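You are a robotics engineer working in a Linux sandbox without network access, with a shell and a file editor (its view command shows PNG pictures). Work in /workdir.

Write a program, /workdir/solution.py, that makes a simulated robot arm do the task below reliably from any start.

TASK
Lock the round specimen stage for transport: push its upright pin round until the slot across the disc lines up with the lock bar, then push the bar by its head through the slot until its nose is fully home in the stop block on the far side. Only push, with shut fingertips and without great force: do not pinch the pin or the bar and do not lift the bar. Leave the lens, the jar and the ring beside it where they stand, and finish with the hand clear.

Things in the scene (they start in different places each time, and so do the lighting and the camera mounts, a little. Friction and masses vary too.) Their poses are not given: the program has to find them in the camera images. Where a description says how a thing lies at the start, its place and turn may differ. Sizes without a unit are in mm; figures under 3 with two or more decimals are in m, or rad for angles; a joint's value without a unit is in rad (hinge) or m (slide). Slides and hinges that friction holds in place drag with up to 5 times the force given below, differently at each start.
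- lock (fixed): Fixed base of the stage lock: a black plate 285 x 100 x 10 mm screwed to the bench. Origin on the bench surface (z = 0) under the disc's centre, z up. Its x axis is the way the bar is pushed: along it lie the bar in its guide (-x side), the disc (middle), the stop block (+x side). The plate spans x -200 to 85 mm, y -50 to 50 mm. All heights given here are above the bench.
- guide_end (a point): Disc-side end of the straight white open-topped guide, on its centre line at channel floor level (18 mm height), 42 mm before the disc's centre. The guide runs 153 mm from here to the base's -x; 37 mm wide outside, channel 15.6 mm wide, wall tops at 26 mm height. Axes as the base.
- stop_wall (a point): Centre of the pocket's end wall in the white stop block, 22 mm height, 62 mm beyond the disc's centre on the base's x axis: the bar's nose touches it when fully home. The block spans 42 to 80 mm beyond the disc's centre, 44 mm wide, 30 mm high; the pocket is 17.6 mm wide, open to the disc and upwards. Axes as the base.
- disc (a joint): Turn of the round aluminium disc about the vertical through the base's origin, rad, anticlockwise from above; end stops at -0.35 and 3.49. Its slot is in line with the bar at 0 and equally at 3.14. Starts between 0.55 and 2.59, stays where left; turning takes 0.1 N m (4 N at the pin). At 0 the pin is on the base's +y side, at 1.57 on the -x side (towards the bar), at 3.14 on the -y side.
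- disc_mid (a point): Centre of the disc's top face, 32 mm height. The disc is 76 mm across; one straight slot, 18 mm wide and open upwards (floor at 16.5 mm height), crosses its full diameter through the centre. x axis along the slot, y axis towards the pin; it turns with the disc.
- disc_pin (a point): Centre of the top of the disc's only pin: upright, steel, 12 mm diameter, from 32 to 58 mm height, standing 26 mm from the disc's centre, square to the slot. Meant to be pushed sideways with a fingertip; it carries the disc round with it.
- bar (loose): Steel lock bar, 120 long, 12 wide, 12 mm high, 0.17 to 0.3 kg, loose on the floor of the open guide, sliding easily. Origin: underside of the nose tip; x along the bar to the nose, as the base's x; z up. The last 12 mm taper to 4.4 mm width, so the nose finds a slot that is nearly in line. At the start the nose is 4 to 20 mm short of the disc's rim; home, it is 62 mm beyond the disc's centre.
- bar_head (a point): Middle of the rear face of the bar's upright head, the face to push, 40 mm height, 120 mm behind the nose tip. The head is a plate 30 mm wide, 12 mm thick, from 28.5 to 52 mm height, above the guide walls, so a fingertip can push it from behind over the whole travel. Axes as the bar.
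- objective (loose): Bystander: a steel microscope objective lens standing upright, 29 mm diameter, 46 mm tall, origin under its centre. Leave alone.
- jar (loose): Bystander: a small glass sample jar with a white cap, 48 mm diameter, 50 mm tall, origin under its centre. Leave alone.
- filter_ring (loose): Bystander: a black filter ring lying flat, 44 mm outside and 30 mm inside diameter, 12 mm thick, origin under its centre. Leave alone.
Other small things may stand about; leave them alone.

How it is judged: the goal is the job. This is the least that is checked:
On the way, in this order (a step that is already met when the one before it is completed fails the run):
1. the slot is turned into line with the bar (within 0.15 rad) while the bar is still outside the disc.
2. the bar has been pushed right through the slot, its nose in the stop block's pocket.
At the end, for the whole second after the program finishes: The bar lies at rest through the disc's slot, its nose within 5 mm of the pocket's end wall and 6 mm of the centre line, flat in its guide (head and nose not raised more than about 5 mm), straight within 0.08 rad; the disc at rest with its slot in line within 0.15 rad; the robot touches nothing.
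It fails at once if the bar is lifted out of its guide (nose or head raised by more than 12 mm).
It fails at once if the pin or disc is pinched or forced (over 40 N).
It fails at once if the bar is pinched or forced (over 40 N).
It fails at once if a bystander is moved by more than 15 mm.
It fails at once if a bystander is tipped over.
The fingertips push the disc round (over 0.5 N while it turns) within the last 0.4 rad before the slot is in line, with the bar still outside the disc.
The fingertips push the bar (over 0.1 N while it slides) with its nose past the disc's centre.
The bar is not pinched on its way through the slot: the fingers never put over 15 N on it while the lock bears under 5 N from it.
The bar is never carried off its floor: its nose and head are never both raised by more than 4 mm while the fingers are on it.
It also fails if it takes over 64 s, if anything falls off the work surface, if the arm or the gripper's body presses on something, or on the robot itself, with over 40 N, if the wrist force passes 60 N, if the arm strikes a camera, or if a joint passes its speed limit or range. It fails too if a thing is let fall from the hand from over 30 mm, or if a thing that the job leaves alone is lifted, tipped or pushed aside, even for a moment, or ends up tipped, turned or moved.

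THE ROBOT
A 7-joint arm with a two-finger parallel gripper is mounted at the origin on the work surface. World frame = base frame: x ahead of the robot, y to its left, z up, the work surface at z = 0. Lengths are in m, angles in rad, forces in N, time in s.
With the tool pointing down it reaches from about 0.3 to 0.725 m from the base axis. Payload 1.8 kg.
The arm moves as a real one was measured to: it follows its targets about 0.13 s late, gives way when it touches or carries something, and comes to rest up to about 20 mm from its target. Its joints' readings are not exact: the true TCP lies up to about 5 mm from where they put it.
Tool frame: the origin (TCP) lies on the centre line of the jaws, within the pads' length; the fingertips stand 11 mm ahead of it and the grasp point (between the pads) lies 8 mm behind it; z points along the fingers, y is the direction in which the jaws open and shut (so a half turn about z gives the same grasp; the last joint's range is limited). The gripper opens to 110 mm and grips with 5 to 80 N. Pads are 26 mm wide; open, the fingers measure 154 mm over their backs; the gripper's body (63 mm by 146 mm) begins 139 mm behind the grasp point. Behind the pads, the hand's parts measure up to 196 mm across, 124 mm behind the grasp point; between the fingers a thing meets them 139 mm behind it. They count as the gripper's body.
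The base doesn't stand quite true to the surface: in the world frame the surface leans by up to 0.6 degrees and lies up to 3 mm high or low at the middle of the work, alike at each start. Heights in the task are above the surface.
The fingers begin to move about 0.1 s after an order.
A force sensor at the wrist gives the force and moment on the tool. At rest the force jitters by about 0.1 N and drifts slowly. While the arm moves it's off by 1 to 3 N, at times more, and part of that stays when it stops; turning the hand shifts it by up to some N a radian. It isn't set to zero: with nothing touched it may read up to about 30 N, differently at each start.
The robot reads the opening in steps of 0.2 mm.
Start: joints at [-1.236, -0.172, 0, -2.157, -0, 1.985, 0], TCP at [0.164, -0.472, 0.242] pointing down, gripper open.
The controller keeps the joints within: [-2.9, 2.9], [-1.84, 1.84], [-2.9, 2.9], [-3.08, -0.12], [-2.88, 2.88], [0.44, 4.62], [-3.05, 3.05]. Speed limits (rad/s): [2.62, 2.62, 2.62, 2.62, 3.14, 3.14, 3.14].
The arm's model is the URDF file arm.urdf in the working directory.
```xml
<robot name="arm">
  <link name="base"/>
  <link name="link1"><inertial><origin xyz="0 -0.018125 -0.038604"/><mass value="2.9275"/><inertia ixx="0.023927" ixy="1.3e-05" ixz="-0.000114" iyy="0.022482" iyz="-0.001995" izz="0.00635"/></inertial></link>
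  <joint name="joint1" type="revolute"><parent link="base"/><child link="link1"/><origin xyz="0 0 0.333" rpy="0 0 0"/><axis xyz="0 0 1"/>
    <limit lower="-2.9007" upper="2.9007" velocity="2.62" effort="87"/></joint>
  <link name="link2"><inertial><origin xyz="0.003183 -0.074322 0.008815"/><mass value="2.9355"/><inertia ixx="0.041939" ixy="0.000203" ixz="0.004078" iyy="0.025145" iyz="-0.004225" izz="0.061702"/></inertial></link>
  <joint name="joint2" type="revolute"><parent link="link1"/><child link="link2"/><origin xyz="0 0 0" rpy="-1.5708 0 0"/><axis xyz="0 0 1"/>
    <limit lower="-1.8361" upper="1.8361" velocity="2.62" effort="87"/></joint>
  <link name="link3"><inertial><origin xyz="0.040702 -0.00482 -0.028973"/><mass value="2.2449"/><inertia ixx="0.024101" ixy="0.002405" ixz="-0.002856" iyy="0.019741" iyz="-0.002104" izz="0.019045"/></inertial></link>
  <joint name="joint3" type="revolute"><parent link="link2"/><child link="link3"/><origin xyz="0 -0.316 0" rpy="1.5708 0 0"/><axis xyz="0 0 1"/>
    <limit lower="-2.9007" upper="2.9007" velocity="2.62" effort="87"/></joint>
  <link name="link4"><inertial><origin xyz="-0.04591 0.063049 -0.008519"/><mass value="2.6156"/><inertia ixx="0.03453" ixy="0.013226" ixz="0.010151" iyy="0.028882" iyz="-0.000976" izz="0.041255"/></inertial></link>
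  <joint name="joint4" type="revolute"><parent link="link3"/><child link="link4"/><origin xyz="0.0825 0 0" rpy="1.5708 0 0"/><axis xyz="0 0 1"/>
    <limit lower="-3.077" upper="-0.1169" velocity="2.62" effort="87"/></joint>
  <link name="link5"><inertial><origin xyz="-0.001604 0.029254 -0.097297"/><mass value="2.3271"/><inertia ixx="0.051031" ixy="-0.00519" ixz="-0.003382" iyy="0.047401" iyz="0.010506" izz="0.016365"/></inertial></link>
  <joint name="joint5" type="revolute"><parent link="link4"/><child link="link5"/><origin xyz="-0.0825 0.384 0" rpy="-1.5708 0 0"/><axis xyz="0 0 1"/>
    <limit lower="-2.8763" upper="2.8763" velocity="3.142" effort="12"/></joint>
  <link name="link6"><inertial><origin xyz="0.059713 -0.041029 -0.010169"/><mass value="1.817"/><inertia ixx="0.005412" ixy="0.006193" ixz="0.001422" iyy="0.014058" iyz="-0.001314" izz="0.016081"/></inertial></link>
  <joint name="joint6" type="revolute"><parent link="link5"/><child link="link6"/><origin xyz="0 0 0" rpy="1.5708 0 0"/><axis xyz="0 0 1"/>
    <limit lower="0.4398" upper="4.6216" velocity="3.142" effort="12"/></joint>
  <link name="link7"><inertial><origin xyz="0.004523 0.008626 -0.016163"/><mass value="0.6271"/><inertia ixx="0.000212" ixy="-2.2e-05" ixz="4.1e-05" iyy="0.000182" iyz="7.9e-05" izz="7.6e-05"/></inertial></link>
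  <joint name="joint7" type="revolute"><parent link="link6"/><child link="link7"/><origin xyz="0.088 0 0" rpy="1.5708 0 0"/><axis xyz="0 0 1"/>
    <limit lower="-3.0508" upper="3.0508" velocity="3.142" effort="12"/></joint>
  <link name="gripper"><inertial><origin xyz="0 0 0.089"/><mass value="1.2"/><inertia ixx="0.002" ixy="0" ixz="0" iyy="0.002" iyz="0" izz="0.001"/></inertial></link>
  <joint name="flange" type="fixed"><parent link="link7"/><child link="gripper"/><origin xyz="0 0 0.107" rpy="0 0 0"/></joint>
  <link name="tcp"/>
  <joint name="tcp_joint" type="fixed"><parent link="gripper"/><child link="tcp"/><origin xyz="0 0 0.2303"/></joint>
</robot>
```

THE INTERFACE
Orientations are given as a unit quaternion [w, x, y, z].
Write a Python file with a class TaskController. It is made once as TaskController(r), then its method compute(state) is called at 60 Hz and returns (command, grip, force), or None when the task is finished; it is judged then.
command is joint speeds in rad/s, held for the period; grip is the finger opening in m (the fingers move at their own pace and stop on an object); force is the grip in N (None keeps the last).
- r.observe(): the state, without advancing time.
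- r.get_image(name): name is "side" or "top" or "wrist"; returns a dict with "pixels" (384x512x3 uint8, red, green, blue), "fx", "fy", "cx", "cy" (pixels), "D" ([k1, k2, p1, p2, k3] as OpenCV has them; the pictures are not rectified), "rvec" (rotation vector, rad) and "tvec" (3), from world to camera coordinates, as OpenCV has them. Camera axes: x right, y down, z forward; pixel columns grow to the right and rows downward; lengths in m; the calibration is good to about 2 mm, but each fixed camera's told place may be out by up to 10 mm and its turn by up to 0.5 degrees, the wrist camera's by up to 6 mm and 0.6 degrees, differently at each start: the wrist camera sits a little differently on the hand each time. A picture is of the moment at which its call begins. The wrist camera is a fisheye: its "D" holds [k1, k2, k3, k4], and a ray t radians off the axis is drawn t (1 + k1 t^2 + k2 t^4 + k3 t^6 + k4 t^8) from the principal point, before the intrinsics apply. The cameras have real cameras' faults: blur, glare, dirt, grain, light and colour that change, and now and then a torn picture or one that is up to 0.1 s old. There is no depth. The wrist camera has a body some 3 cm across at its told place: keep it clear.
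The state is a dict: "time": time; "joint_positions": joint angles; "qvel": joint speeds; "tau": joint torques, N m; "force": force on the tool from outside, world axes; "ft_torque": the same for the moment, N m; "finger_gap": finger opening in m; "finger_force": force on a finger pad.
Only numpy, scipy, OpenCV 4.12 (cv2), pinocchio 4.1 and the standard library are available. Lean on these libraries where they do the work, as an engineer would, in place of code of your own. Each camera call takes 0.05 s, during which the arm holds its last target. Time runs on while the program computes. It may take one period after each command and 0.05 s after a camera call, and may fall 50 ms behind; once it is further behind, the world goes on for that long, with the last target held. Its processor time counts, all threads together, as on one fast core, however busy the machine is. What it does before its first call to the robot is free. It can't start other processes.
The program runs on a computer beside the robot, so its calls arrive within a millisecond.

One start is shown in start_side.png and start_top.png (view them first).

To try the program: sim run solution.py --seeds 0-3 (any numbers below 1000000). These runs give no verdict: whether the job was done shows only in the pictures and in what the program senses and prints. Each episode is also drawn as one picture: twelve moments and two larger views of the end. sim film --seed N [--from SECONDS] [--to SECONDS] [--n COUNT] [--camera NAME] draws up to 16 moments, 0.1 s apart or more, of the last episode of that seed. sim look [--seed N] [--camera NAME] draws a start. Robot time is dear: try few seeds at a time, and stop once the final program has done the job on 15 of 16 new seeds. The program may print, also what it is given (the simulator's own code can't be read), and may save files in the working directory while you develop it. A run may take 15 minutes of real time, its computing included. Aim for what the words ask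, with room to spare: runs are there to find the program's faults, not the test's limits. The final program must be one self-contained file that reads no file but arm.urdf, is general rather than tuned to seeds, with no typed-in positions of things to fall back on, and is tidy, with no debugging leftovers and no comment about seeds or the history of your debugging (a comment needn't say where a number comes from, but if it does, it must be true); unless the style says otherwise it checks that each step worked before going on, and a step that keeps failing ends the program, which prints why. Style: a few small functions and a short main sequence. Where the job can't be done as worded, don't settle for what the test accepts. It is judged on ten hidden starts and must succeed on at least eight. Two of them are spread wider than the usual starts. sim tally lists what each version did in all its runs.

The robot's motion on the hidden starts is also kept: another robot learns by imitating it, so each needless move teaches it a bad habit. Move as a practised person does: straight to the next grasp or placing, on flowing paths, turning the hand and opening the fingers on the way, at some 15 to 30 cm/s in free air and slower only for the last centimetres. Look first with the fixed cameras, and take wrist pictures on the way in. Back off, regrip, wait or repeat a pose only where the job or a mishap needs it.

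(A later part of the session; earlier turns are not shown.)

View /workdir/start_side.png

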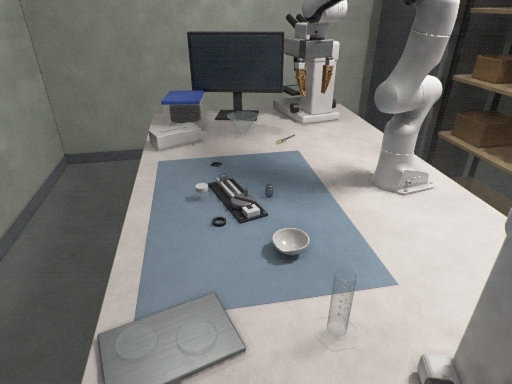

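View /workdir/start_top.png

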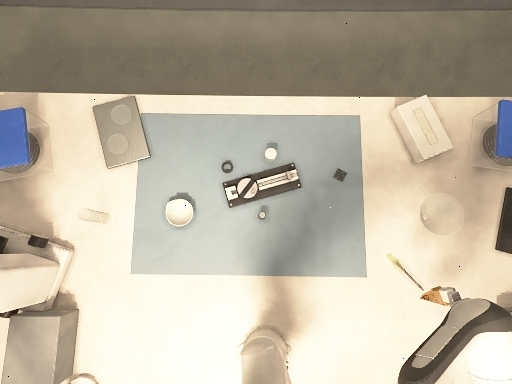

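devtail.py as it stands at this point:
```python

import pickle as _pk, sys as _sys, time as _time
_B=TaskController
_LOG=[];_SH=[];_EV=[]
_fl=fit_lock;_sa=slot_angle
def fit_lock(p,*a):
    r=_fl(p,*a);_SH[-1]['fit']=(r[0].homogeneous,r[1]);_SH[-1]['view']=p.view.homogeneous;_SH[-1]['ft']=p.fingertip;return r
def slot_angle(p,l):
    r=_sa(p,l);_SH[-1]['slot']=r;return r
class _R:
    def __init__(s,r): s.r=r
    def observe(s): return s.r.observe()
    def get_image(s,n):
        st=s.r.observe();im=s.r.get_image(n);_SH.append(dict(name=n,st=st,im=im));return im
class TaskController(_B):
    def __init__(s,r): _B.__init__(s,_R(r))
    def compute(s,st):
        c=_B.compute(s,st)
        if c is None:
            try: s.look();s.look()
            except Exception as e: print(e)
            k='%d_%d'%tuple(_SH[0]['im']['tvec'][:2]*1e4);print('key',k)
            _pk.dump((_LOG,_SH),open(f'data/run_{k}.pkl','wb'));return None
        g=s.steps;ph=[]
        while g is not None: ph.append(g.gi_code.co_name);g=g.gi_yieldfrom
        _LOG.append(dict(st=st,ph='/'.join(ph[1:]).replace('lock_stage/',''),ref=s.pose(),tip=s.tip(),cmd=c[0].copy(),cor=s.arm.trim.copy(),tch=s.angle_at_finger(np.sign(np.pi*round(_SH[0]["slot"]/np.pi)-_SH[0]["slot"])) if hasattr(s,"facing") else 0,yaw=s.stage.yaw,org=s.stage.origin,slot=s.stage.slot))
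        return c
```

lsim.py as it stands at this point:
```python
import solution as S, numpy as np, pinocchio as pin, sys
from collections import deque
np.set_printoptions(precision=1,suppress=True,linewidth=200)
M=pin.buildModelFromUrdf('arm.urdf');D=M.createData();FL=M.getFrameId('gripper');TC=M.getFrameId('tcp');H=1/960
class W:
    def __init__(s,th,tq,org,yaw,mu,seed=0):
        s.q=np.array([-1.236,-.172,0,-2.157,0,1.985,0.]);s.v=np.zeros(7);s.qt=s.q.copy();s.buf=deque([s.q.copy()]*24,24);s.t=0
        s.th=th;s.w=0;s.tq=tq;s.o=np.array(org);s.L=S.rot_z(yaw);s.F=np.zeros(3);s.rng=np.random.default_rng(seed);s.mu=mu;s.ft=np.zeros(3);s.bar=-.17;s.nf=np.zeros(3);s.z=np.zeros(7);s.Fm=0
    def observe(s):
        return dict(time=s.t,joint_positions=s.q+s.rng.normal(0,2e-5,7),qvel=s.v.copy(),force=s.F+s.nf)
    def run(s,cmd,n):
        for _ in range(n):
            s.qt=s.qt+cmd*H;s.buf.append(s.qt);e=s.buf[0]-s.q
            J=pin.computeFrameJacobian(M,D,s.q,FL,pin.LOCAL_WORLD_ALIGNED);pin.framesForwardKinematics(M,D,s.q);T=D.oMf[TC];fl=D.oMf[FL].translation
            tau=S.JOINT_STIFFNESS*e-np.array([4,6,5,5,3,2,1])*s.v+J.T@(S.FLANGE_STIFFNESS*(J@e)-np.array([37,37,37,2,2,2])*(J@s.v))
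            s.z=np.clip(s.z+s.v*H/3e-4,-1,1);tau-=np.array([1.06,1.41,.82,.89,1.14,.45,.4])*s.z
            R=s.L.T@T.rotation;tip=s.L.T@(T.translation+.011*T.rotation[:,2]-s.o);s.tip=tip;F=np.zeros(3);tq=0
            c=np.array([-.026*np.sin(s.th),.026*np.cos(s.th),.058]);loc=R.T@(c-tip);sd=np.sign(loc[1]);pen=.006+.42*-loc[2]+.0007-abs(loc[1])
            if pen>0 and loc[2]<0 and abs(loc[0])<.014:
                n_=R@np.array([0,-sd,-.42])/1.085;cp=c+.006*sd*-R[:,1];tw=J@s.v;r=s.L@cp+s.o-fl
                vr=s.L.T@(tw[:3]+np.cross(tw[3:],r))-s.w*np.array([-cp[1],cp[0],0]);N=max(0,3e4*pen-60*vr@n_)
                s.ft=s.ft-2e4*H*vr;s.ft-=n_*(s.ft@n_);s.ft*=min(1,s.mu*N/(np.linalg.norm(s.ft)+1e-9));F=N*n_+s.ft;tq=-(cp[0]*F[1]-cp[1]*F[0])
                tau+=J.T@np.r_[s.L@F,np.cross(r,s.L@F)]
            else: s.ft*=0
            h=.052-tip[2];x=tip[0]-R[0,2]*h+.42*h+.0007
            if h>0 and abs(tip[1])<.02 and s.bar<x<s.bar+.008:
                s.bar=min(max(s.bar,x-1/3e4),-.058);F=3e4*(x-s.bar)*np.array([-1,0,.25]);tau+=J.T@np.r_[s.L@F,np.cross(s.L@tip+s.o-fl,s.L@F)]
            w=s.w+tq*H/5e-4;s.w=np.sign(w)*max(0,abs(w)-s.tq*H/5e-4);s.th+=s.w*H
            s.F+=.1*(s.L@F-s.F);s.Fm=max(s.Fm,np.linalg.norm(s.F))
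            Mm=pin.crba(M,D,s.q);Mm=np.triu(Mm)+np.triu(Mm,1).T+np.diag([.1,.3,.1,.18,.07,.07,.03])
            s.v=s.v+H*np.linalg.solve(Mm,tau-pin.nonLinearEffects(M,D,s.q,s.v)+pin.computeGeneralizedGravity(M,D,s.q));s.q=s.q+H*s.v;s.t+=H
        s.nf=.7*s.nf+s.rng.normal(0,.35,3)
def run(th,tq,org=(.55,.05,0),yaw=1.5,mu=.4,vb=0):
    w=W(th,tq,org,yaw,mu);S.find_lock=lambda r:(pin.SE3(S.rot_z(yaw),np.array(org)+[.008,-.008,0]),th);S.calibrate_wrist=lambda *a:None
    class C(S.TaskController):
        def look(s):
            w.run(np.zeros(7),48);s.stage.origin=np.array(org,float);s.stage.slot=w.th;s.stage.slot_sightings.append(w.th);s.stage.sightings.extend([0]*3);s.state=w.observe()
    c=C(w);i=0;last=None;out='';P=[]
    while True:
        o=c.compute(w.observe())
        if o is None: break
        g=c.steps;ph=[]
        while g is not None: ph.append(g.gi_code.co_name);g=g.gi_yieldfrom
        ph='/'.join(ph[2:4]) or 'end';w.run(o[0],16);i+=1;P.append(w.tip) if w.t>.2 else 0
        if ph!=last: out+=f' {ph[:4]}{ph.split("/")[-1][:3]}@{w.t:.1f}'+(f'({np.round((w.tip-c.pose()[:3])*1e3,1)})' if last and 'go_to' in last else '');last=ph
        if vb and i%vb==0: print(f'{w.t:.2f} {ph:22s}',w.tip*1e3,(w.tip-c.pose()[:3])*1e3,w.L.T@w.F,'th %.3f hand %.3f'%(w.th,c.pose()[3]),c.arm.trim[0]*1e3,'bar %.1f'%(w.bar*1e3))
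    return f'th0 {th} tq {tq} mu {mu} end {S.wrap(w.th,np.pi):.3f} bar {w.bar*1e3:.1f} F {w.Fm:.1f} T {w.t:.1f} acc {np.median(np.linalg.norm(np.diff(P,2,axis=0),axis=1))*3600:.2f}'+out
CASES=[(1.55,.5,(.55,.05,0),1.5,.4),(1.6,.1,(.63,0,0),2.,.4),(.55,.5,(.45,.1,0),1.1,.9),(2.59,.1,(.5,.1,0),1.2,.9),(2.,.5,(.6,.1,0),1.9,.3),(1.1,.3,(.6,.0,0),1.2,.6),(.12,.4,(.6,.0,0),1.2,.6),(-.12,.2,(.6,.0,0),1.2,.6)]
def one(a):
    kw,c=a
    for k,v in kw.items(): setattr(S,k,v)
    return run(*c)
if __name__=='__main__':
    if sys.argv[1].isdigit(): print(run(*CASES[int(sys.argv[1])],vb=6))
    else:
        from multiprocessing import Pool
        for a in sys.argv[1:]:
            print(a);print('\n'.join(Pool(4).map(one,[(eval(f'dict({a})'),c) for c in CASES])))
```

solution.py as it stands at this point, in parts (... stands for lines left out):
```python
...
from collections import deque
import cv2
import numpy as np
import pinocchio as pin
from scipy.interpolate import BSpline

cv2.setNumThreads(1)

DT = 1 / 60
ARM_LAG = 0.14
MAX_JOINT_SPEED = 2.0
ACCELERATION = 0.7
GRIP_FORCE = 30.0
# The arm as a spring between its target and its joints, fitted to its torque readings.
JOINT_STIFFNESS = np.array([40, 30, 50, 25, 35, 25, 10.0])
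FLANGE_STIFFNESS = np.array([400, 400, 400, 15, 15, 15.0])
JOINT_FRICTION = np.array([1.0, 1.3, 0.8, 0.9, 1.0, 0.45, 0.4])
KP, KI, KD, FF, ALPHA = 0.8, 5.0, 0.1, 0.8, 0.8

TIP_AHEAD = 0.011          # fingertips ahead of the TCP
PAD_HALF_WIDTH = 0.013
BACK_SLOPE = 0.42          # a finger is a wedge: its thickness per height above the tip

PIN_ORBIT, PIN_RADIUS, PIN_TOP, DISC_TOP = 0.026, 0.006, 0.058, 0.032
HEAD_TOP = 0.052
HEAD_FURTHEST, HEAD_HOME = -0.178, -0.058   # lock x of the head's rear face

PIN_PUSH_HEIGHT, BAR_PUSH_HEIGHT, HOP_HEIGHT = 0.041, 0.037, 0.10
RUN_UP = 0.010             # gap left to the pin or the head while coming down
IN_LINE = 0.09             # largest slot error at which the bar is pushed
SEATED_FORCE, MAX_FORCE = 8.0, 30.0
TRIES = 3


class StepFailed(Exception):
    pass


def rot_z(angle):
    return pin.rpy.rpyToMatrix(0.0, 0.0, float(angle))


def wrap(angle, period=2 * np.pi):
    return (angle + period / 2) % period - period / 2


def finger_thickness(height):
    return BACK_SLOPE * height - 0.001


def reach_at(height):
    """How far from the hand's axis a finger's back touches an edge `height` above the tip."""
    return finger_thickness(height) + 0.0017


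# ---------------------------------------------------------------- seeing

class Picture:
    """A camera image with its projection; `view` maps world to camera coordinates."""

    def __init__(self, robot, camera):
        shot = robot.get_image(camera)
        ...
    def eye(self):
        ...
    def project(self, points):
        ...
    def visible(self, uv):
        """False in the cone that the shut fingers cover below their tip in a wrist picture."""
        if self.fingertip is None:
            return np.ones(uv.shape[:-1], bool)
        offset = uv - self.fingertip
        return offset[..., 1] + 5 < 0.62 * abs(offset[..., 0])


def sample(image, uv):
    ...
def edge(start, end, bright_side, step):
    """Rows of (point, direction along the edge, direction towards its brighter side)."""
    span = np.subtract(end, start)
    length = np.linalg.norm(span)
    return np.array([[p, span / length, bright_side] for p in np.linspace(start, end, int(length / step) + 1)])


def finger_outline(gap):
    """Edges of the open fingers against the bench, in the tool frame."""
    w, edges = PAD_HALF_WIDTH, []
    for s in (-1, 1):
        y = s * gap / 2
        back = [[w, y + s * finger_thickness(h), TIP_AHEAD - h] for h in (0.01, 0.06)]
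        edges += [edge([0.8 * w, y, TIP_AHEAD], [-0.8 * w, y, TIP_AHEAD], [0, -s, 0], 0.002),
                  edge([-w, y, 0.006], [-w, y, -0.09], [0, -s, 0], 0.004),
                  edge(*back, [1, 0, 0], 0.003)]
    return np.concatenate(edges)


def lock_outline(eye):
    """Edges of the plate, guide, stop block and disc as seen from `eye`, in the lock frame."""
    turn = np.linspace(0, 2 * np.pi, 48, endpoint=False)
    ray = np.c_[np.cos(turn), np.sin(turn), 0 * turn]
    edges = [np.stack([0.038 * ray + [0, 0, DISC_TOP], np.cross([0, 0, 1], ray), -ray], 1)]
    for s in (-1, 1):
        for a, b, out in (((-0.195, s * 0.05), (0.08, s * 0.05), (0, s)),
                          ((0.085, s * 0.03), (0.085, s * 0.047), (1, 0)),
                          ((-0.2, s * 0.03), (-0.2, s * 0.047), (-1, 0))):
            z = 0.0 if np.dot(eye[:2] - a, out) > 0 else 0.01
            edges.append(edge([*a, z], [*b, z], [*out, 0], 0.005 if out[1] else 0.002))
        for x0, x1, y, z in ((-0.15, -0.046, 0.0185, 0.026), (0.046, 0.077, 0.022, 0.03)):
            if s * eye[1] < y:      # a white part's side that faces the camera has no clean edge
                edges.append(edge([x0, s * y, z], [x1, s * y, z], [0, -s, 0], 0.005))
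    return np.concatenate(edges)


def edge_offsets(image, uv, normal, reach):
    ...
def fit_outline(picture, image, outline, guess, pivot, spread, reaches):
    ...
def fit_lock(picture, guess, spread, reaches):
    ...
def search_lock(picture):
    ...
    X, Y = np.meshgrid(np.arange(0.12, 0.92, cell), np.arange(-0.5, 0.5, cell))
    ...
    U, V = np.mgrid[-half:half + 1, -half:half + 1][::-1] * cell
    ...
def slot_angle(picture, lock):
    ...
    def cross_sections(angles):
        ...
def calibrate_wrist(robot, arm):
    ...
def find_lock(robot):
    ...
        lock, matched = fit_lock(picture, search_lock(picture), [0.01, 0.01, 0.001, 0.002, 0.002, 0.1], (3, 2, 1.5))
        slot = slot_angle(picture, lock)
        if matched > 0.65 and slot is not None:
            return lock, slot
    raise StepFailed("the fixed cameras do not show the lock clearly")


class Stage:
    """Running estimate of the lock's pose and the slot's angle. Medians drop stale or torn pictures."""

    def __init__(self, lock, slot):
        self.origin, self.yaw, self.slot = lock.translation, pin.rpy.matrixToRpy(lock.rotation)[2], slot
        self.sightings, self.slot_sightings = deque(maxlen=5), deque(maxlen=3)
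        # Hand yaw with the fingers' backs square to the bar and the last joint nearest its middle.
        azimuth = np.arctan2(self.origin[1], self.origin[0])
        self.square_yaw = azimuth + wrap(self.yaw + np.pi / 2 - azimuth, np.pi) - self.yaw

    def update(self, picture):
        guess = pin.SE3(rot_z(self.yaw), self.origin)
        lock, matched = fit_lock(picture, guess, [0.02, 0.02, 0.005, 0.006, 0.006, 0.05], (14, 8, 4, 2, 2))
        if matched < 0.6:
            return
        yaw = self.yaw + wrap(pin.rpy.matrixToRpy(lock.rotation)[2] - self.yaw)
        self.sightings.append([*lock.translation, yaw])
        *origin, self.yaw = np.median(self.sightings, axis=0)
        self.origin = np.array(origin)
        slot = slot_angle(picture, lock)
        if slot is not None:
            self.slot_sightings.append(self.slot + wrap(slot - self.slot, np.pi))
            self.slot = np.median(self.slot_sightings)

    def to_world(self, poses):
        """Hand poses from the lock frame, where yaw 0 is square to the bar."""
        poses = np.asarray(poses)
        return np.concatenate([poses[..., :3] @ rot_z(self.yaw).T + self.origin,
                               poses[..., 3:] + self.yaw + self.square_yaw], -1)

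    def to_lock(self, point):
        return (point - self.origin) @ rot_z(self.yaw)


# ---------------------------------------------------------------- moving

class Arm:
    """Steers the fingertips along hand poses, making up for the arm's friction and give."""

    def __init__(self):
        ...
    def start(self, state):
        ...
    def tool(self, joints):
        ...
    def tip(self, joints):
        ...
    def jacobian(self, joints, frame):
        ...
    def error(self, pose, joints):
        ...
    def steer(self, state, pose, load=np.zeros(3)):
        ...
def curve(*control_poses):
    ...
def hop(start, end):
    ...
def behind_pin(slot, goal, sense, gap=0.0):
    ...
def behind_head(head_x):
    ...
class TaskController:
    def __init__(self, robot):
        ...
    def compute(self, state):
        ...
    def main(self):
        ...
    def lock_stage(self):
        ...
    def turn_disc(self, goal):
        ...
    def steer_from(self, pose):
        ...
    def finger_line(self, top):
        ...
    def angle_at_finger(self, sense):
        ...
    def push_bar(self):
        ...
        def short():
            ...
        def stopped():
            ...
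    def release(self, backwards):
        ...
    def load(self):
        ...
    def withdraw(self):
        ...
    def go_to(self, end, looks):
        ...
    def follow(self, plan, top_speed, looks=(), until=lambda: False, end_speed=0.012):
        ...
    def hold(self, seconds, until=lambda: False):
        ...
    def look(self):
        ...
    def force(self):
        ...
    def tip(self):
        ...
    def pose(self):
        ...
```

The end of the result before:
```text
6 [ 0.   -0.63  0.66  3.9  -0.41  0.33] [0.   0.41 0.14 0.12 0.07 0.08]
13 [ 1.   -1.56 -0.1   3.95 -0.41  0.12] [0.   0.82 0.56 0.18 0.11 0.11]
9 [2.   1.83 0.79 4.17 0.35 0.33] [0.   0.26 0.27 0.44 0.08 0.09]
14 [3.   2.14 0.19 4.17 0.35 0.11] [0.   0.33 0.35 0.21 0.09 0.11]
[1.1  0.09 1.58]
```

```bash
cd /workdir; python3 - <<'E'
s=open('solution.py').read()
a=s.index("DT = 1 / 60");b=s.index("class StepFailed")
s=s[:a]+'''DT = 1 / 60
TRIES = 3

# The arm as a spring between its target and its joints, fitted to its torque readings.
JOINT_STIFFNESS = np.array([40, 30, 50, 25, 35, 25, 10.0])
FLANGE_STIFFNESS = np.array([400, 400, 400, 15, 15, 15.0])
JOINT_FRICTION = np.array([1.0, 1.3, 0.8, 0.9, 1.0, 0.45, 0.4])
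ARM_LAGS = np.linspace(0.07, 0.21, 5)   # it trails its target by about the mean of these delays
FEED_FORWARD = 0.8                      # share of friction and contact force that is cancelled
KP, KI, KD = 0.8, 5.0, 0.1
MAX_JOINT_SPEED, ACCELERATION = 2.0, 0.7
GRIP_FORCE = 30.0

TIP = np.array([0, 0, 0.011])           # fingertips in the tool frame
PAD_HALF_WIDTH = 0.013
BACK_SLOPE = 0.42                       # a finger is a wedge: thickness gained per height above the tip

PIN_ORBIT, PIN_RADIUS, PIN_TOP, DISC_TOP = 0.026, 0.006, 0.058, 0.032
HEAD_TOP = 0.052
HEAD_FURTHEST, HEAD_HOME = -0.178, -0.058   # lock-frame x of the head's rear face

PIN_PUSH_HEIGHT, BAR_PUSH_HEIGHT, HOP_HEIGHT = 0.041, 0.037, 0.10
RUN_UP = 0.010                          # gap left to the pin or the head while coming down
IN_LINE = 0.09                          # largest slot error at which the bar is pushed
SEATED_FORCE, JAM_FORCE, MAX_PIN_FORCE = 6.0, 22.0, 33.0


'''+s[b:]
a=s.index("def finger_thickness");b=s.index("# ---------------------------------------------------------------- seeing")
s=s[:a]+'''def yaw_of(pose):
    return pin.rpy.matrixToRpy(pose.rotation)[2]


def finger_reach(height):
    """How far from the hand's axis a finger's back touches an edge `height` above the tip."""
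    return BACK_SLOPE * height + 0.0007


'''+s[b:]
s=s.replace("y + s * finger_thickness(h), TIP_AHEAD - h]","y + s * (BACK_SLOPE * h - 0.001), tip - h]").replace("w, edges = PAD_HALF_WIDTH, []","w, tip, edges = PAD_HALF_WIDTH, TIP[2], []").replace("[0.8 * w, y, TIP_AHEAD], [-0.8 * w, y, TIP_AHEAD]","[0.8 * w, y, tip], [-0.8 * w, y, tip]")
s=s.replace('''        """False in the cone that the shut fingers cover below their tip in a wrist picture."""''','''        """False where the shut fingers and the hand cover a wrist picture."""''')
s=s.replace('''        offset = uv - self.fingertip
        return offset[..., 1] + 5 < 0.62 * abs(offset[..., 0])
''','''        right, down = np.moveaxis(uv - self.fingertip, -1, 0)
        return (down < 80) & ((down + 5 < 0.62 * abs(right)) | (-right > 42 + 0.35 * abs(down)))
''')
s=s.replace('''def finger_outline(''','''def bright_circle(centre, radius, count):
    turn = np.linspace(0, 2 * np.pi, count, endpoint=False)
    ray = np.c_[np.cos(turn), np.sin(turn), 0 * turn]
    return np.stack([centre + radius * ray, np.cross([0, 0, 1], ray), -ray], 1)


def finger_outline(''')
a=s.index('    """Edges of the plate, guide');b=s.index("        for a, b, out in")
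s=s[:a]+'''    """Edges of the disc, screws, plate, guide and stop block as seen from `eye`, in the lock frame."""
    edges = [bright_circle([0, 0, DISC_TOP], 0.038, 48)]
    for s in (-1, 1):
        edges += [bright_circle([x, s * 0.04, 0.0125], 0.004, 14) for x in (-0.191, 0.076)]
'''+s[b:]
s=s.replace("0.005 if out[1] else 0.002","0.008 if out[1] else 0.003")
a=s.index("class Stage:");b=s.index("    def to_world")
s=s[:a]+'''class Stage:
    """Running estimate of the lock's pose (a Kalman filter) and of the slot's angle (a median)."""

    def __init__(self, lock, slot):
        self.origin, self.yaw, self.slot = lock.translation, yaw_of(lock), slot
        self.covariance = np.diag([0.015, 0.015, 0.005, 0.02]) ** 2
        self.slots_seen = deque(maxlen=3)
        # Hand yaw with the fingers' backs square to the bar and the last joint nearest its middle.
        azimuth = np.arctan2(self.origin[1], self.origin[0])
        self.square_yaw = azimuth + wrap(self.yaw + np.pi / 2 - azimuth, np.pi) - self.yaw

    def update(self, picture, drift):
        """Take in a wrist picture; `drift` is how fast a stale one would displace (x, y, z, yaw)."""
        guess = pin.SE3(rot_z(self.yaw), self.origin)
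        lock, matched = fit_lock(picture, guess, [0.02, 0.02, 0.005, 0.006, 0.006, 0.05], (14, 8, 4, 2, 2))
        if matched < 0.55:
            return
        surprise = np.r_[lock.translation - self.origin, wrap(yaw_of(lock) - self.yaw)]
        noise = np.diag([0.001, 0.001, 0.002, 0.004]) ** 2 / matched ** 4 + np.outer(drift, drift) * 0.06 ** 2
        self.covariance += np.diag([0.001, 0.001, 0.001, 0.002]) ** 2
        noise *= max(1, surprise @ np.linalg.solve(self.covariance + noise, surprise) / 6)
        gain = self.covariance @ np.linalg.inv(self.covariance + noise)
        self.covariance -= gain @ self.covariance
        self.origin, self.yaw = self.origin + gain[:3] @ surprise, self.yaw + gain[3] @ surprise
        slot = slot_angle(picture, lock)
        if slot is not None:
            self.slots_seen.append(self.slot + wrap(slot - self.slot, np.pi))
            self.slot = np.median(self.slots_seen)

    def located(self):
        return np.sqrt(self.covariance.diagonal()[:3]).max() < 0.004

'''+s[b:]
a=s.index("    def to_lock")
s=s[:a]+'''    def to_lock(self, pose):
        return np.r_[(pose[:3] - self.origin) @ rot_z(self.yaw), pose[3] - self.yaw - self.square_yaw]


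# ---------------------------------------------------------------- moving

class Arm:
    """Steers the fingertips along hand poses, making up for the arm's friction and give."""

    def __init__(self):
        self.model = pin.buildModelFromUrdf("arm.urdf")
        self.data = self.model.createData()

    def start(self, state):
        self.planned = np.array(state["joint_positions"])     # joints that put the hand at self.pose
        self.target = self.planned.copy()                     # joints as commanded so far
        tool = self.tool(self.planned)
        self.pose = np.r_[tool.act(TIP), yaw_of(tool)]
        self.history = deque([[state["time"], *self.pose]], maxlen=30)
        self.last_error, self.error_rate, self.trim = np.zeros((3, 2, 3))
        self.torque = np.zeros(7)

    def tool(self, joints):
        pin.framesForwardKinematics(self.model, self.data, np.asarray(joints))
        return self.data.oMf[self.model.getFrameId("tcp")].copy()

    def jacobian(self, joints, point):
        """World-axes Jacobian of the world `point`, taken as fixed to the hand."""
        jacobian = pin.computeFrameJacobian(self.model, self.data, np.asarray(joints), self.model.getFrameId("tcp"),
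                                            pin.WORLD)
        jacobian[:3] -= pin.skew(point) @ jacobian[3:]
        return jacobian

    def error(self, pose, joints):
        """Shift and turn that would take the hand from `joints` to `pose`."""
        tool, pointing_down = self.tool(joints), rot_z(pose[3]) @ np.diag([1, -1, -1])
        return np.array([pose[:3] - tool.act(TIP), pin.log3(pointing_down @ tool.rotation.T)])

    def feedback(self, state, sticking):
        """PID on the error from where the hand should be by now. The summed part turns with the hand."""
        self.history.append([state["time"], *self.pose])
        times, *poses = np.transpose(self.history)
        due = [np.interp(state["time"] - ARM_LAGS, times, values).mean() for values in poses]
        error, axes = self.error(due, state["joint_positions"]), rot_z(self.pose[3])
        self.error_rate += 0.4 * ((error - self.last_error) / DT - self.error_rate)
        self.last_error = error
        growth = KI * DT * error @ axes
        if sticking:        # a loaded finger cannot slide sideways or in height
            growth[0, [0, 2]] = 0
        self.trim = np.clip(self.trim + growth, [[-0.04], [-0.15]], [[0.04], [0.15]])
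        return (KP * error + KD * self.error_rate + self.trim @ axes.T).ravel()

    def give(self, joints, torque):
        """Joint offset at which the arm exerts `torque`, smoothed."""
        self.torque += 0.25 * (torque - self.torque)
        flange = self.jacobian(joints, self.tool(joints).act(np.array([0, 0, -0.2303])))
        return np.linalg.solve(np.diag(JOINT_STIFFNESS) + flange.T * FLANGE_STIFFNESS @ flange, self.torque)

    def steer(self, state, pose, load):
        """The command for this period; `load` is the contact force on the fingertips."""
        jacobian = self.jacobian(self.planned, self.pose[:3])
        inverse = np.linalg.pinv(jacobian)
        elbow_up = -0.03 * self.planned[2] * np.eye(7)[2]
        advance = elbow_up + inverse @ (self.error(pose, self.planned).ravel() - jacobian @ elbow_up)
        self.planned, self.pose = self.planned + advance, pose
        across = rot_z(pose[3])[:, 1]
        push = load @ across
        on_back = push * across + [0, 0, BACK_SLOPE * abs(push)]
        torque = FEED_FORWARD * (JOINT_FRICTION * np.tanh(advance / DT / 0.02) - jacobian[:3].T @ on_back)
        wanted = (self.planned + inverse @ self.feedback(state, sticking=abs(push) > 3)
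                  + self.give(state["joint_positions"], torque))
        step = np.clip(wanted, self.model.lowerPositionLimit + 0.05, self.model.upperPositionLimit - 0.05) - self.target
        step /= max(1.0, abs(step).max() / (MAX_JOINT_SPEED * DT))
        self.target += step
        return step / DT, 0.0, GRIP_FORCE


def hop(start, end):
    """A flowing path up from `start`, across, and straight down to `end`."""
    lift = [*start[:2], max(start[2], HOP_HEIGHT), start[3]]
    over = [*end[:2], HOP_HEIGHT + 0.3 * (lift[2] - HOP_HEIGHT), end[3]]
    spline = BSpline([0, 0, 0, 0, 0.5, 1, 1, 1, 1], np.array([start, lift, over, (over + end) / 2, end]), 3)
    return spline(np.linspace(0, 1, 100))


def behind_pin(slot, goal, sense, gap):
    """Lock-frame hand pose with a finger's back `gap` behind the pin, which is to turn in `sense`."""
    standoff = PIN_RADIUS + finger_reach(PIN_TOP - PIN_PUSH_HEIGHT) + gap
    return np.r_[rot_z(slot) @ [sense * standoff, PIN_ORBIT, PIN_PUSH_HEIGHT], slot - goal]


def behind_head(head_x):
    """Lock-frame hand pose with a finger's back on the bar's head."""
    return np.array([head_x - finger_reach(HEAD_TOP - BAR_PUSH_HEIGHT), 0, BAR_PUSH_HEIGHT, 0])


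# ---------------------------------------------------------------- the job

class TaskController:
    """The job is a generator that yields one command per period. Its poses are in the lock frame."""

    def __init__(self, robot):
        self.robot, self.arm = robot, Arm()
        self.stage, self.speed, self.unloaded = None, 0.0, None
        self.forces = deque(maxlen=8)
        self.steps = self.main()

    def compute(self, state):
        self.state = state
        self.forces.append(state["force"])
        return next(self.steps, None)

    def main(self):
        try:
            self.survey()
            yield from self.lock_stage()
        except StepFailed as why:
            print("Stopped:", why)
        if self.stage:
            yield from self.withdraw()

    def survey(self):
        self.mount = calibrate_wrist(self.robot, self.arm)
        self.stage = Stage(*find_lock(self.robot))
        self.state = self.robot.observe()
        self.arm.start(self.state)

    def lock_stage(self):
        stage = self.stage
        goal = np.pi * round(stage.slot / np.pi)
        for _ in range(TRIES):
            if abs(goal - stage.slot) > IN_LINE:
                sense = np.sign(goal - stage.slot)
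                yield from self.go_to(lambda: behind_pin(stage.slot, goal, sense, RUN_UP),
                                      looks=(0.2, 0.14, 0.09, 0.055, 0.03))
                yield from self.push_pin(goal, sense)
            yield from self.go_to(lambda: behind_head(HEAD_FURTHEST - RUN_UP), looks=(0.13, 0.09, 0.055))
            if abs(goal - stage.slot) > IN_LINE:
                trouble = f"the slot stays {abs(goal - stage.slot):.2f} rad out of line"
                continue
            short = yield from self.push_bar()
            if short < 0.004:
                return
            trouble = f"the bar stops {1000 * short:.0f} mm short of home"
        raise StepFailed(trouble)

    def push_pin(self, goal, sense):
        """Carry the pin round to `goal`. The hand turns with the disc; only the push runs ahead of it."""
        slot, looks = self.stage.slot, [0.018, 0.012, 0.008, 0.004]
        left = abs(goal - slot) * PIN_ORBIT + RUN_UP        # arc still to be ordered
        self.unloaded = np.mean(self.forces, axis=0)
        for _ in range(round(7.0 / DT)):
            reached = self.angle_at_finger(slot, sense)
            slot += 0.3 * sense * max(0.0, sense * (reached - slot))
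            to_go = sense * (goal - reached) * PIN_ORBIT
            if to_go < 0.0003 or np.linalg.norm(self.load()) > MAX_PIN_FORCE:
                break
            if looks and to_go < looks[0]:
                looks.pop(0)
                self.look()
            self.speed = min(self.speed + ACCELERATION * DT, 0.03, 0.008 + 2.0 * max(left, 0))
            left = max(left - self.speed * DT, min(left, to_go - 0.008), -0.004)
            lead = slot + sense * np.clip(sense * (goal - slot) - left / PIN_ORBIT, 0, 0.15)
            pose = behind_pin(lead, goal, sense, left - sense * (goal - lead) * PIN_ORBIT)
            yield self.steer(self.pose() + 0.3 * (pose - self.pose()))
        self.stage.slot = slot
        self.stage.slots_seen.clear()
        yield from self.release(rot_z(slot) @ [sense, 0, 0])

    def push_bar(self):
        """Push until the bar stops; returns how far short of home that is."""
        def short():
            centre, reach = self.fingers_at(HEAD_TOP)
            return HEAD_HOME - centre[0] - reach

        def stopped():
            resistance = -self.load() @ rot_z(self.stage.yaw)[:, 0]
            return resistance > (SEATED_FORCE if short() < 0.008 else JAM_FORCE)

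        self.unloaded = np.mean(self.forces, axis=0)
        yield from self.follow(lambda: [behind_head(HEAD_FURTHEST - RUN_UP), behind_head(HEAD_HOME + 0.007)], 0.08,
                               until=stopped, end_speed=0.01)
        yield from self.hold(1.5, until=stopped)
        self.look()
        missing = short()
        yield from self.release(np.array([-1, 0, 0]))
        return missing

    def release(self, backwards):
        """Take the load off the finger and ease it off what it has pushed."""
        start = self.pose()
        end = np.r_[self.hand().act(TIP) + 0.006 * backwards, start[3]]
        self.unloaded = None
        for pose in np.linspace(start, end, 13)[1:]:
            self.arm.trim *= 0.8
            yield self.steer(pose)
        self.speed = 0.04

    def withdraw(self):
        start = self.pose()
        yield from self.follow(lambda: [start, [*start[:2], max(start[2], 0.13), start[3]]], 0.2, end_speed=0.04)
        yield from self.hold(0.25)

    def go_to(self, end, looks):
        """Hop to end(), but come down only if the wrist camera has placed the lock."""
        def lost():
            return self.pose()[2] < PIN_TOP + 0.018 and not self.stage.located()

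        for _ in range(TRIES):
            start = self.pose()
            yield from self.follow(lambda: hop(start, end()), 0.28, looks, until=lost)
            if self.stage.located():
                return
            yield from self.hold(0.3)
            for _ in range(TRIES):
                self.look()
        raise StepFailed("the wrist camera does not show the lock clearly")

    def follow(self, plan, top_speed, looks=(), until=lambda: False, end_speed=0.018):
        """Run along plan(); take a wrist picture and plan again at each distance-to-go in `looks`."""
        path = np.array(plan())[::-1]
        to_go = np.r_[0, np.linalg.norm(np.diff(path[:, :3], axis=0), axis=1).cumsum()]
        left = to_go[-1]
        looks = [distance for distance in looks if distance < left]
        while left > 0 and not until():
            if looks and left < looks[0]:
                looks.pop(0)
                self.look()
                path = np.array(plan())[::-1]
            self.speed = min(self.speed + ACCELERATION * DT, top_speed, end_speed + 3.0 * left)
            here, ahead = np.transpose([np.interp([left, left - self.speed * DT], to_go, values) for values in path.T])
            left -= self.speed * DT
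            yield self.steer(ahead + 0.88 * (self.pose() - here))       # any offset from the path fades out

    def hold(self, seconds, until=lambda: False):
        self.speed = 0.0
        for _ in range(round(seconds / DT)):
            if until():
                return
            yield self.steer(self.pose())

    def steer(self, pose):
        return self.arm.steer(self.state, self.stage.to_world(pose), self.load())

    def look(self):
        state = self.robot.observe()
        picture, tool = Picture(self.robot, "wrist"), self.arm.tool(state["joint_positions"])
        picture.view = self.mount * tool.inverse()
        picture.fingertip = picture.project(tool.act(TIP + [PAD_HALF_WIDTH, 0, 0]))
        twist = self.arm.jacobian(state["joint_positions"], self.stage.origin) @ state["qvel"]
        self.stage.update(picture, twist[[0, 1, 2, 5]])
        self.state = self.robot.observe()

    def pose(self):
        """The hand pose last ordered."""
        return self.stage.to_lock(self.arm.pose)

    def hand(self):
        """The tool frame as the joints now read."""
        return pin.SE3(rot_z(self.stage.yaw), self.stage.origin).actInv(self.arm.tool(self.state["joint_positions"]))

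    def load(self):
        """Force on the fingers since the push began."""
        return np.zeros(3) if self.unloaded is None else (self.forces[-1] + self.forces[-2]) / 2 - self.unloaded

    def fingers_at(self, height):
        """The point of the hand's axis at `height`, and how far the fingers' backs reach from it."""
        hand = self.hand()
        above_tip = height - hand.act(TIP)[2]
        return hand.act(TIP - [0, 0, above_tip]), finger_reach(above_tip)

    def angle_at_finger(self, near, sense):
        """The disc angle, close to `near`, at which the pin just touches the finger's back."""
        centre, reach = self.fingers_at(PIN_TOP)
        facing = near + wrap(yaw_of(self.hand()) + np.pi / 2 - near, np.pi)
        offset = (centre @ rot_z(facing))[0] - sense * (reach + PIN_RADIUS)
        return facing - np.arcsin(np.clip(offset / PIN_ORBIT, -1, 1))
'''
s=s.replace('''        poses = np.asarray(poses)
        return np.concatenate([poses[..., :3] @ rot_z(self.yaw).T + self.origin,
                               poses[..., 3:] + self.yaw + self.square_yaw], -1)''','''        return np.r_[rot_z(self.yaw) @ pose[:3] + self.origin, pose[3] + self.yaw + self.square_yaw]''').replace("def to_world(self, poses)","def to_world(self, pose)").replace('"""Hand poses from the lock frame','"""A hand pose from the lock frame')
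open('solution.py','w').write(s)
s=open('devtail.py').read()
s=s.replace("tip=s.tip()","tip=s.hand().act(TIP)").replace(s[s.index("tch=s.angle"):s.index(",yaw=s.stage.yaw")],"tch=s.angle_at_finger(s.pose()[3]+np.pi*round(_SH[1].get('slot',0)/np.pi),np.sign(np.pi*round(_SH[1].get('slot',0)/np.pi)-_SH[1].get('slot',0)))")
s=s.replace("_SH[0]['im']['tvec']","[h for h in _SH if h['name']=='top'][0]['im']['tvec']")
s=s.replace("    def compute(s,st):","    def look(s):\n        _B.look(s);_SH[-1]['est']=np.r_[s.stage.origin,s.stage.yaw]\n    def push_bar(s):\n        s.slot_before=s.stage.slot;r=yield from _B.push_bar(s);print('slot before bar %.3f short %.1f'%(wrap(s.slot_before,np.pi),r*1e3));return r\n    def compute(s,st):")
s=s.replace("ph.append(g.gi_code.co_name);g=g.gi_yieldfrom","ph.append(g.gi_code.co_name);g=g.gi_yieldfrom")
open('devtail.py','w').write(s)
s=open('lsim.py').read()
s=s.replace("s.stage.slot_sightings.append(w.th);s.stage.sightings.extend([0]*3)","s.stage.covariance*=0")
open('lsim.py','w').write(s)
E
cat > re.py.txt <<'E'
from solution import *
import pickle,sys
np.set_printoptions(precision=1,suppress=True,linewidth=200)
class R:
    def get_image(s,n): return sh['im']
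    def observe(s): return sh['st']
import solution
_f=solution.fit_lock
def f(*a):
    global last;last=_f(*a);return last
solution.fit_lock=f
for k in sys.argv[1:]:
    L,S=pickle.load(open(f'data/run_{k}.pkl','rb'));c=TaskController(R());print(k)
    sh=[h for h in S if h['name']=='wrist'][0];c.mount=calibrate_wrist(R(),c.arm)
    sh=[h for h in S if h['name']=='top'][0];c.stage=Stage(*find_lock(R()));print(last[1],c.stage.slot)
    for sh in S:
        if sh['name']=='wrist' and 'fit' in sh:
            c.look();print('%.2f'%sh['st']['time'],'old',sh['fit'][0][:3,3]*1e3,'%.2f'%sh['fit'][1],'new',last[0].translation*1e3,'%.2f'%last[1],'est',c.stage.origin*1e3,np.sqrt(c.stage.covariance.diagonal())*1e3,np.round(list(c.stage.slots_seen)[-1:],3).tolist())
E
mv re.py.txt replay.py; python3 replay.py 325_5224 720_5188 289_5044; export OMP_NUM_THREADS=1 OPENBLAS_NUM_THREADS=1; python3 lsim.py KP=.8 | cut -c1-220
```

```text
325_5224
0.9823008849557522 1.665
2.27 old [565.7  86.9   0.7] 0.95 new [566.1  87.6  -0.5] 0.94 est [566.5  88.5  -0.7] [5.4 8.3 2.8 5.3] [1.665]
2.50 old [571.   91.1   0.1] 0.84 new [570.9  90.8   0.7] 0.79 est [566.6  88.    0.2] [3.4 3.8 2.1 4.2] [1.675]
2.68 old [565.7  88.4   1.6] 0.98 new [565.9  88.8   0.1] 0.98 est [566.1  88.5   0.2] [3.1 3.4 2.  3.3] [1.675]
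2.88 old [566.9  90.4   3. ] 0.80 new [566.8  90.6   2.9] 0.82 est [566.7  89.8   0.8] [2.6 2.9 2.1 3.3] [1.675]
3.13 old [565.5  89.8   0.8] 0.97 new [565.4  89.9   1.1] 0.97 est [565.7  89.6   1.1] [1.  1.3 2.  2.8] [1.675]
5.25 old [565.1  90.3  -0. ] 0.71 new [564.9  90.2  -0.5] 0.77 est [565.4  89.9   0.6] [1.1 1.2 1.8 3.4] [1.675]
5.45 old [564.9  89.5  -0.7] 0.68 new [564.4  89.6  -0.4] 0.89 est [564.8  89.7   0.3] [1.  1.  1.6 4. ] [1.675]
5.60 old [564.9  89.4  -0.5] 0.68 new [564.1  89.2  -0.1] 0.81 est [564.5  89.5   0.2] [1.  1.  1.6 4.4] [1.675]
5.95 old [565.2  89.4  -0.3] 0.62 new [563.9  88.9  -0.4] 0.82 est [564.2  89.2   0.1] [1.  1.  1.6 4.8] [1.675]
6.93 old [568.2  78.    3.4] 0.76 new [567.6  77.8   3.3] 0.89 est [564.4  89.2  -0. ] [1.  1.4 1.5 3.6] [1.675]
7.12 old [567.2  80.9  -0.6] 0.78 new [566.5  80.8  -0.9] 0.86 est [564.4  88.9  -0. ] [1.  1.7 1.5 3.3] [3.11]
7.35 old [566.9  85.9   2. ] 0.71 new [564.8  86.3  -0.6] 0.84 est [564.2  88.8  -0. ] [1.1 1.9 1.5 3.2] [3.105]
7.67 old [570.2  83.1   5.4] 0.64 new [564.6  86.3  -1.1] 0.75 est [564.4  87.6   0. ] [1.1 1.5 1.8 3.3] [3.115]
12.92 old [566.4  87.1   0.7] 0.74 new [565.2  86.7  -0.3] 0.80 est [564.8  87.1  -0.1] [1.1 1.2 1.7 3.3] [3.13]
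12.97 old [566.5  87.2   1. ] 0.72 new [565.1  86.8  -0.4] 0.80 est [565.   86.9  -0.2] [1.1 1.1 1.7 3.3] [3.13]
720_5188
0.9734513274336283 1.105
2.12 old [601.   -2.7   2.2] 0.97 new [601.   -2.2   2. ] 0.96 est [601.   -2.4   1.8] [ 1.8  5.8  2.3 16.8] [1.11]
2.35 old [601.5  -2.3   0.9] 0.96 new [601.4  -2.1   1.4] 0.97 est [601.3  -2.    1.5] [ 1.6  3.7  1.8 13.3] [1.11]
2.55 old [604.9   3.9  -1.5] 0.98 new [604.8   4.1  -1.1] 0.97 est [601.5  -1.4   1.3] [ 1.8  3.2  1.7 11.1] [1.105]
2.73 old [601.6  -1.7  -0.6] 0.95 new [601.6  -1.6   0.1] 0.96 est [601.3  -2.    1.1] [1.7 2.3 1.8 8.7] [1.105]
2.98 old [601.3  -1.8  -1. ] 0.91 new [601.2  -1.7  -0.2] 0.91 est [601.2  -1.9   0.9] [1.  1.1 1.8 4.2] [1.105]
4.85 old [600.   -0.3  -2. ] 0.85 new [599.9  -0.1  -0.9] 0.92 est [600.5  -0.8   0. ] [0.9 0.9 1.5 4.3] [0.79]
5.02 old [600.3  -0.3  -0.5] 0.85 new [600.2  -0.1   0.3] 0.81 est [600.4  -0.5   0.1] [1.  1.  1.6 4.7] [0.79]
5.18 old [600.8  -0.2   0.4] 0.82 new [600.4   0.2   0.2] 0.86 est [600.4  -0.1   0.1] [1.  1.  1.5 5.1] [0.32]
5.33 old [600.9   0.3  -0.1] 0.85 new [600.4   0.6  -0.1] 0.88 est [600.4   0.3   0.1] [1.  1.  1.5 5.5] [0.16]
6.57 old [600.9  -1.1   1.2] 0.93 new [600.8  -0.9   1. ] 0.91 est [600.8   0.2   0.3] [0.9 1.3 1.5 3.7] [0.025]
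6.75 old [601.   -2.7   3.5] 0.89 new [601.   -1.1   0.7] 0.91 est [601.1  -0.2   0.5] [1.1 1.5 1.4 3.2] [0.025]
6.98 old [598.6  -8.6  -0.8] 0.86 new [598.6  -8.4  -0.6] 0.89 est [601.   -0.4   0.7] [1.1 1.8 1.4 3. ] [0.015]
7.30 old [600.2  -4.6  -0.4] 0.70 new [600.1  -2.3  -3.3] 0.83 est [600.6  -1.2   0.5] [1.  1.2 1.7 3.1] [0.025]
11.58 old [601.1  -1.4  -0.4] 0.95 new [601.2  -1.2  -0. ] 0.95 est [601.   -1.2   0.3] [0.9 0.9 1.5 2.8] [0.015]
11.63 old [601.2  -1.4  -0.3] 0.94 new [601.2  -1.1  -0. ] 0.94 est [601.1  -1.2   0.2] [0.9 0.9 1.4 2.8] [0.015]
289_5044
0.9778761061946902 2.045
2.18 old [475.1 123.5   7.5] 0.78 new [476.9 127.8  -0.1] 0.84 est [475.4 124.6   0.4] [4.7 9.8 2.9 6.1] [2.06]
2.42 old [476.1 125.5   6.9] 0.90 new [477.1 128.7   0.7] 0.93 est [476.3 127.3   0.5] [3.7 6.4 2.  4.4] [2.055]
2.60 old [476.5 128.6   3.9] 0.89 new [477.3 129.6   0.5] 0.88 est [476.8 128.4   0.6] [3.1 5.2 2.  3.9] [2.055]
2.80 old [476.9 129.1   3.7] 0.85 new [477.1 130.2   0.4] 0.90 est [477.2 129.8   0.4] [2.3 3.2 2.  3.2] [2.055]
3.05 old [476.8 130.7   1.8] 0.87 new [477.  130.8   0.4] 0.92 est [477.2 130.4   0.4] [1.  1.5 2.  2.9] [2.055]
4.87 old [476.8 131.1  -0.3] 0.84 new [477.  131.7   1.2] 0.83 est [477.1 131.1   0.5] [1.  1.1 1.7 3.5] [2.055]
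5.05 old [476.2 130.8  -0.6] 0.96 new [476.4 131.2   0.1] 0.96 est [476.6 131.1   0.3] [0.9 0.9 1.5 4. ] [2.055]
5.25 old [475.7 130.6  -0.5] 0.95 new [475.9 130.9  -0.1] 0.94 est [476.2 131.    0.1] [0.9 0.9 1.4 4.5] [2.055]
5.42 old [475.3 130.5  -0.7] 0.95 new [475.4 130.7  -0.3] 0.94 est [475.8 130.8  -0. ] [0.9 0.9 1.4 4.9] [2.055]
6.57 old [475.7 129.   -0.7] 0.95 new [475.7 129.   -0.8] 0.95 est [475.8 130.7  -0.5] [0.8 1.3 1.4 3.4] [3.125]
6.75 old [476.  128.4  -0.6] 0.95 new [476.  128.4  -0.5] 0.95 est [476.2 130.5  -0.4] [0.9 1.6 1.3 2.9] [3.117]
6.98 old [475.2 121.1  -1.8] 0.92 new [475.2 121.3  -1.9] 0.94 est [475.9 130.2  -0.3] [0.9 1.8 1.4 2.8] [3.122]
7.30 old [476.4 125.6  -2.8] 0.86 new [475.6 126.9  -4.3] 0.91 est [475.7 128.7  -0.4] [0.9 1.2 1.6 2.8] [3.122]
11.53 old [476.4 128.6  -0.9] 0.95 new [476.4 128.7  -0.5] 0.96 est [476.1 128.7  -0.5] [0.8 0.9 1.4 2.7] [3.127]
11.58 old [476.3 128.7  -0.9] 0.96 new [476.4 128.7  -0.6] 0.97 est [476.3 128.7  -0.5] [0.8 0.8 1.3 2.6] [3.127]
KP=.8
th0 1.55 tq 0.5 mu 0.4 end 0.005 bar -58.0 F 22.4 T 11.5 acc 0.20 go_tfol@0.0 pushpus@3.5([-1.1 -1.4  2.1]) pushrel@6.3 go_tfol@6.5 pushfol@8.2([-1.1 -1.4  2.1]) pushrel@10.3 follfol@10.5 holdhol@11.3
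th0 1.6 tq 0.1 mu 0.4 end 0.008 bar -58.0 F 7.7 T 11.0 acc 0.24 go_tfol@0.0 pushpus@3.5([-1.5 -0.4  2. ]) pushrel@5.8 go_tfol@6.0 pushfol@7.7([-0.9 -1.9  2.6]) pushrel@9.8 follfol@10.0 holdhol@10.8
th0 0.55 tq 0.5 mu 0.9 end 0.014 bar -58.0 F 25.4 T 10.0 acc 0.28 go_tfol@0.0 pushpus@3.4([ 0.5 -0.6  2.1]) pushrel@4.9 go_tfol@5.1 pushfol@6.8([-1.  -0.   0.8]) pushrel@8.8 follfol@9.0 holdhol@9.8
th0 2.59 tq 0.1 mu 0.9 end -0.001 bar -58.0 F 10.3 T 10.0 acc 0.27 go_tfol@0.0 pushpus@3.5([ 0.6 -0.6  2. ]) pushrel@4.8 go_tfol@5.0 pushfol@6.8([-0.7  0.8  0.9]) pushrel@8.7 follfol@8.9 holdhol@9.7
th0 2.0 tq 0.5 mu 0.3 end -0.009 bar -58.0 F 21.5 T 11.2 acc 0.24 go_tfol@0.0 pushpus@3.7([-1.5 -0.8  2. ]) pushrel@5.9 go_tfol@6.1 pushfol@7.9([-0.3 -1.8  2.4]) pushrel@9.9 follfol@10.1 holdhol@10.9
th0 1.1 tq 0.3 mu 0.6 end 0.004 bar -58.0 F 13.6 T 10.8 acc 0.22 go_tfol@0.0 pushpus@3.5([-1.  -1.7  2.1]) pushrel@5.5 go_tfol@5.7 pushfol@7.4([ 0.1 -0.5  1.8]) pushrel@9.5 follfol@9.7 holdhol@10.6
th0 0.12 tq 0.4 mu 0.6 end -0.056 bar -58.0 F 20.2 T 10.0 acc 0.26 go_tfol@0.0 pushpus@3.5([-1.2 -1.3  1.1]) pushrel@4.9 go_tfol@5.1 pushfol@6.8([ 0.1 -0.5  1.8]) pushrel@8.8 follfol@9.0 holdhol@9.8
th0 -0.12 tq 0.2 mu 0.6 end 0.061 bar -58.0 F 9.3 T 10.4 acc 0.25 go_tfol@0.0 pushpus@3.7([-0.6 -1.5  1.2]) pushrel@5.0 go_tfol@5.2 pushfol@7.0([ 0.2 -0.6  1.9]) pushrel@9.1 follfol@9.3 holdhol@10.1
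```

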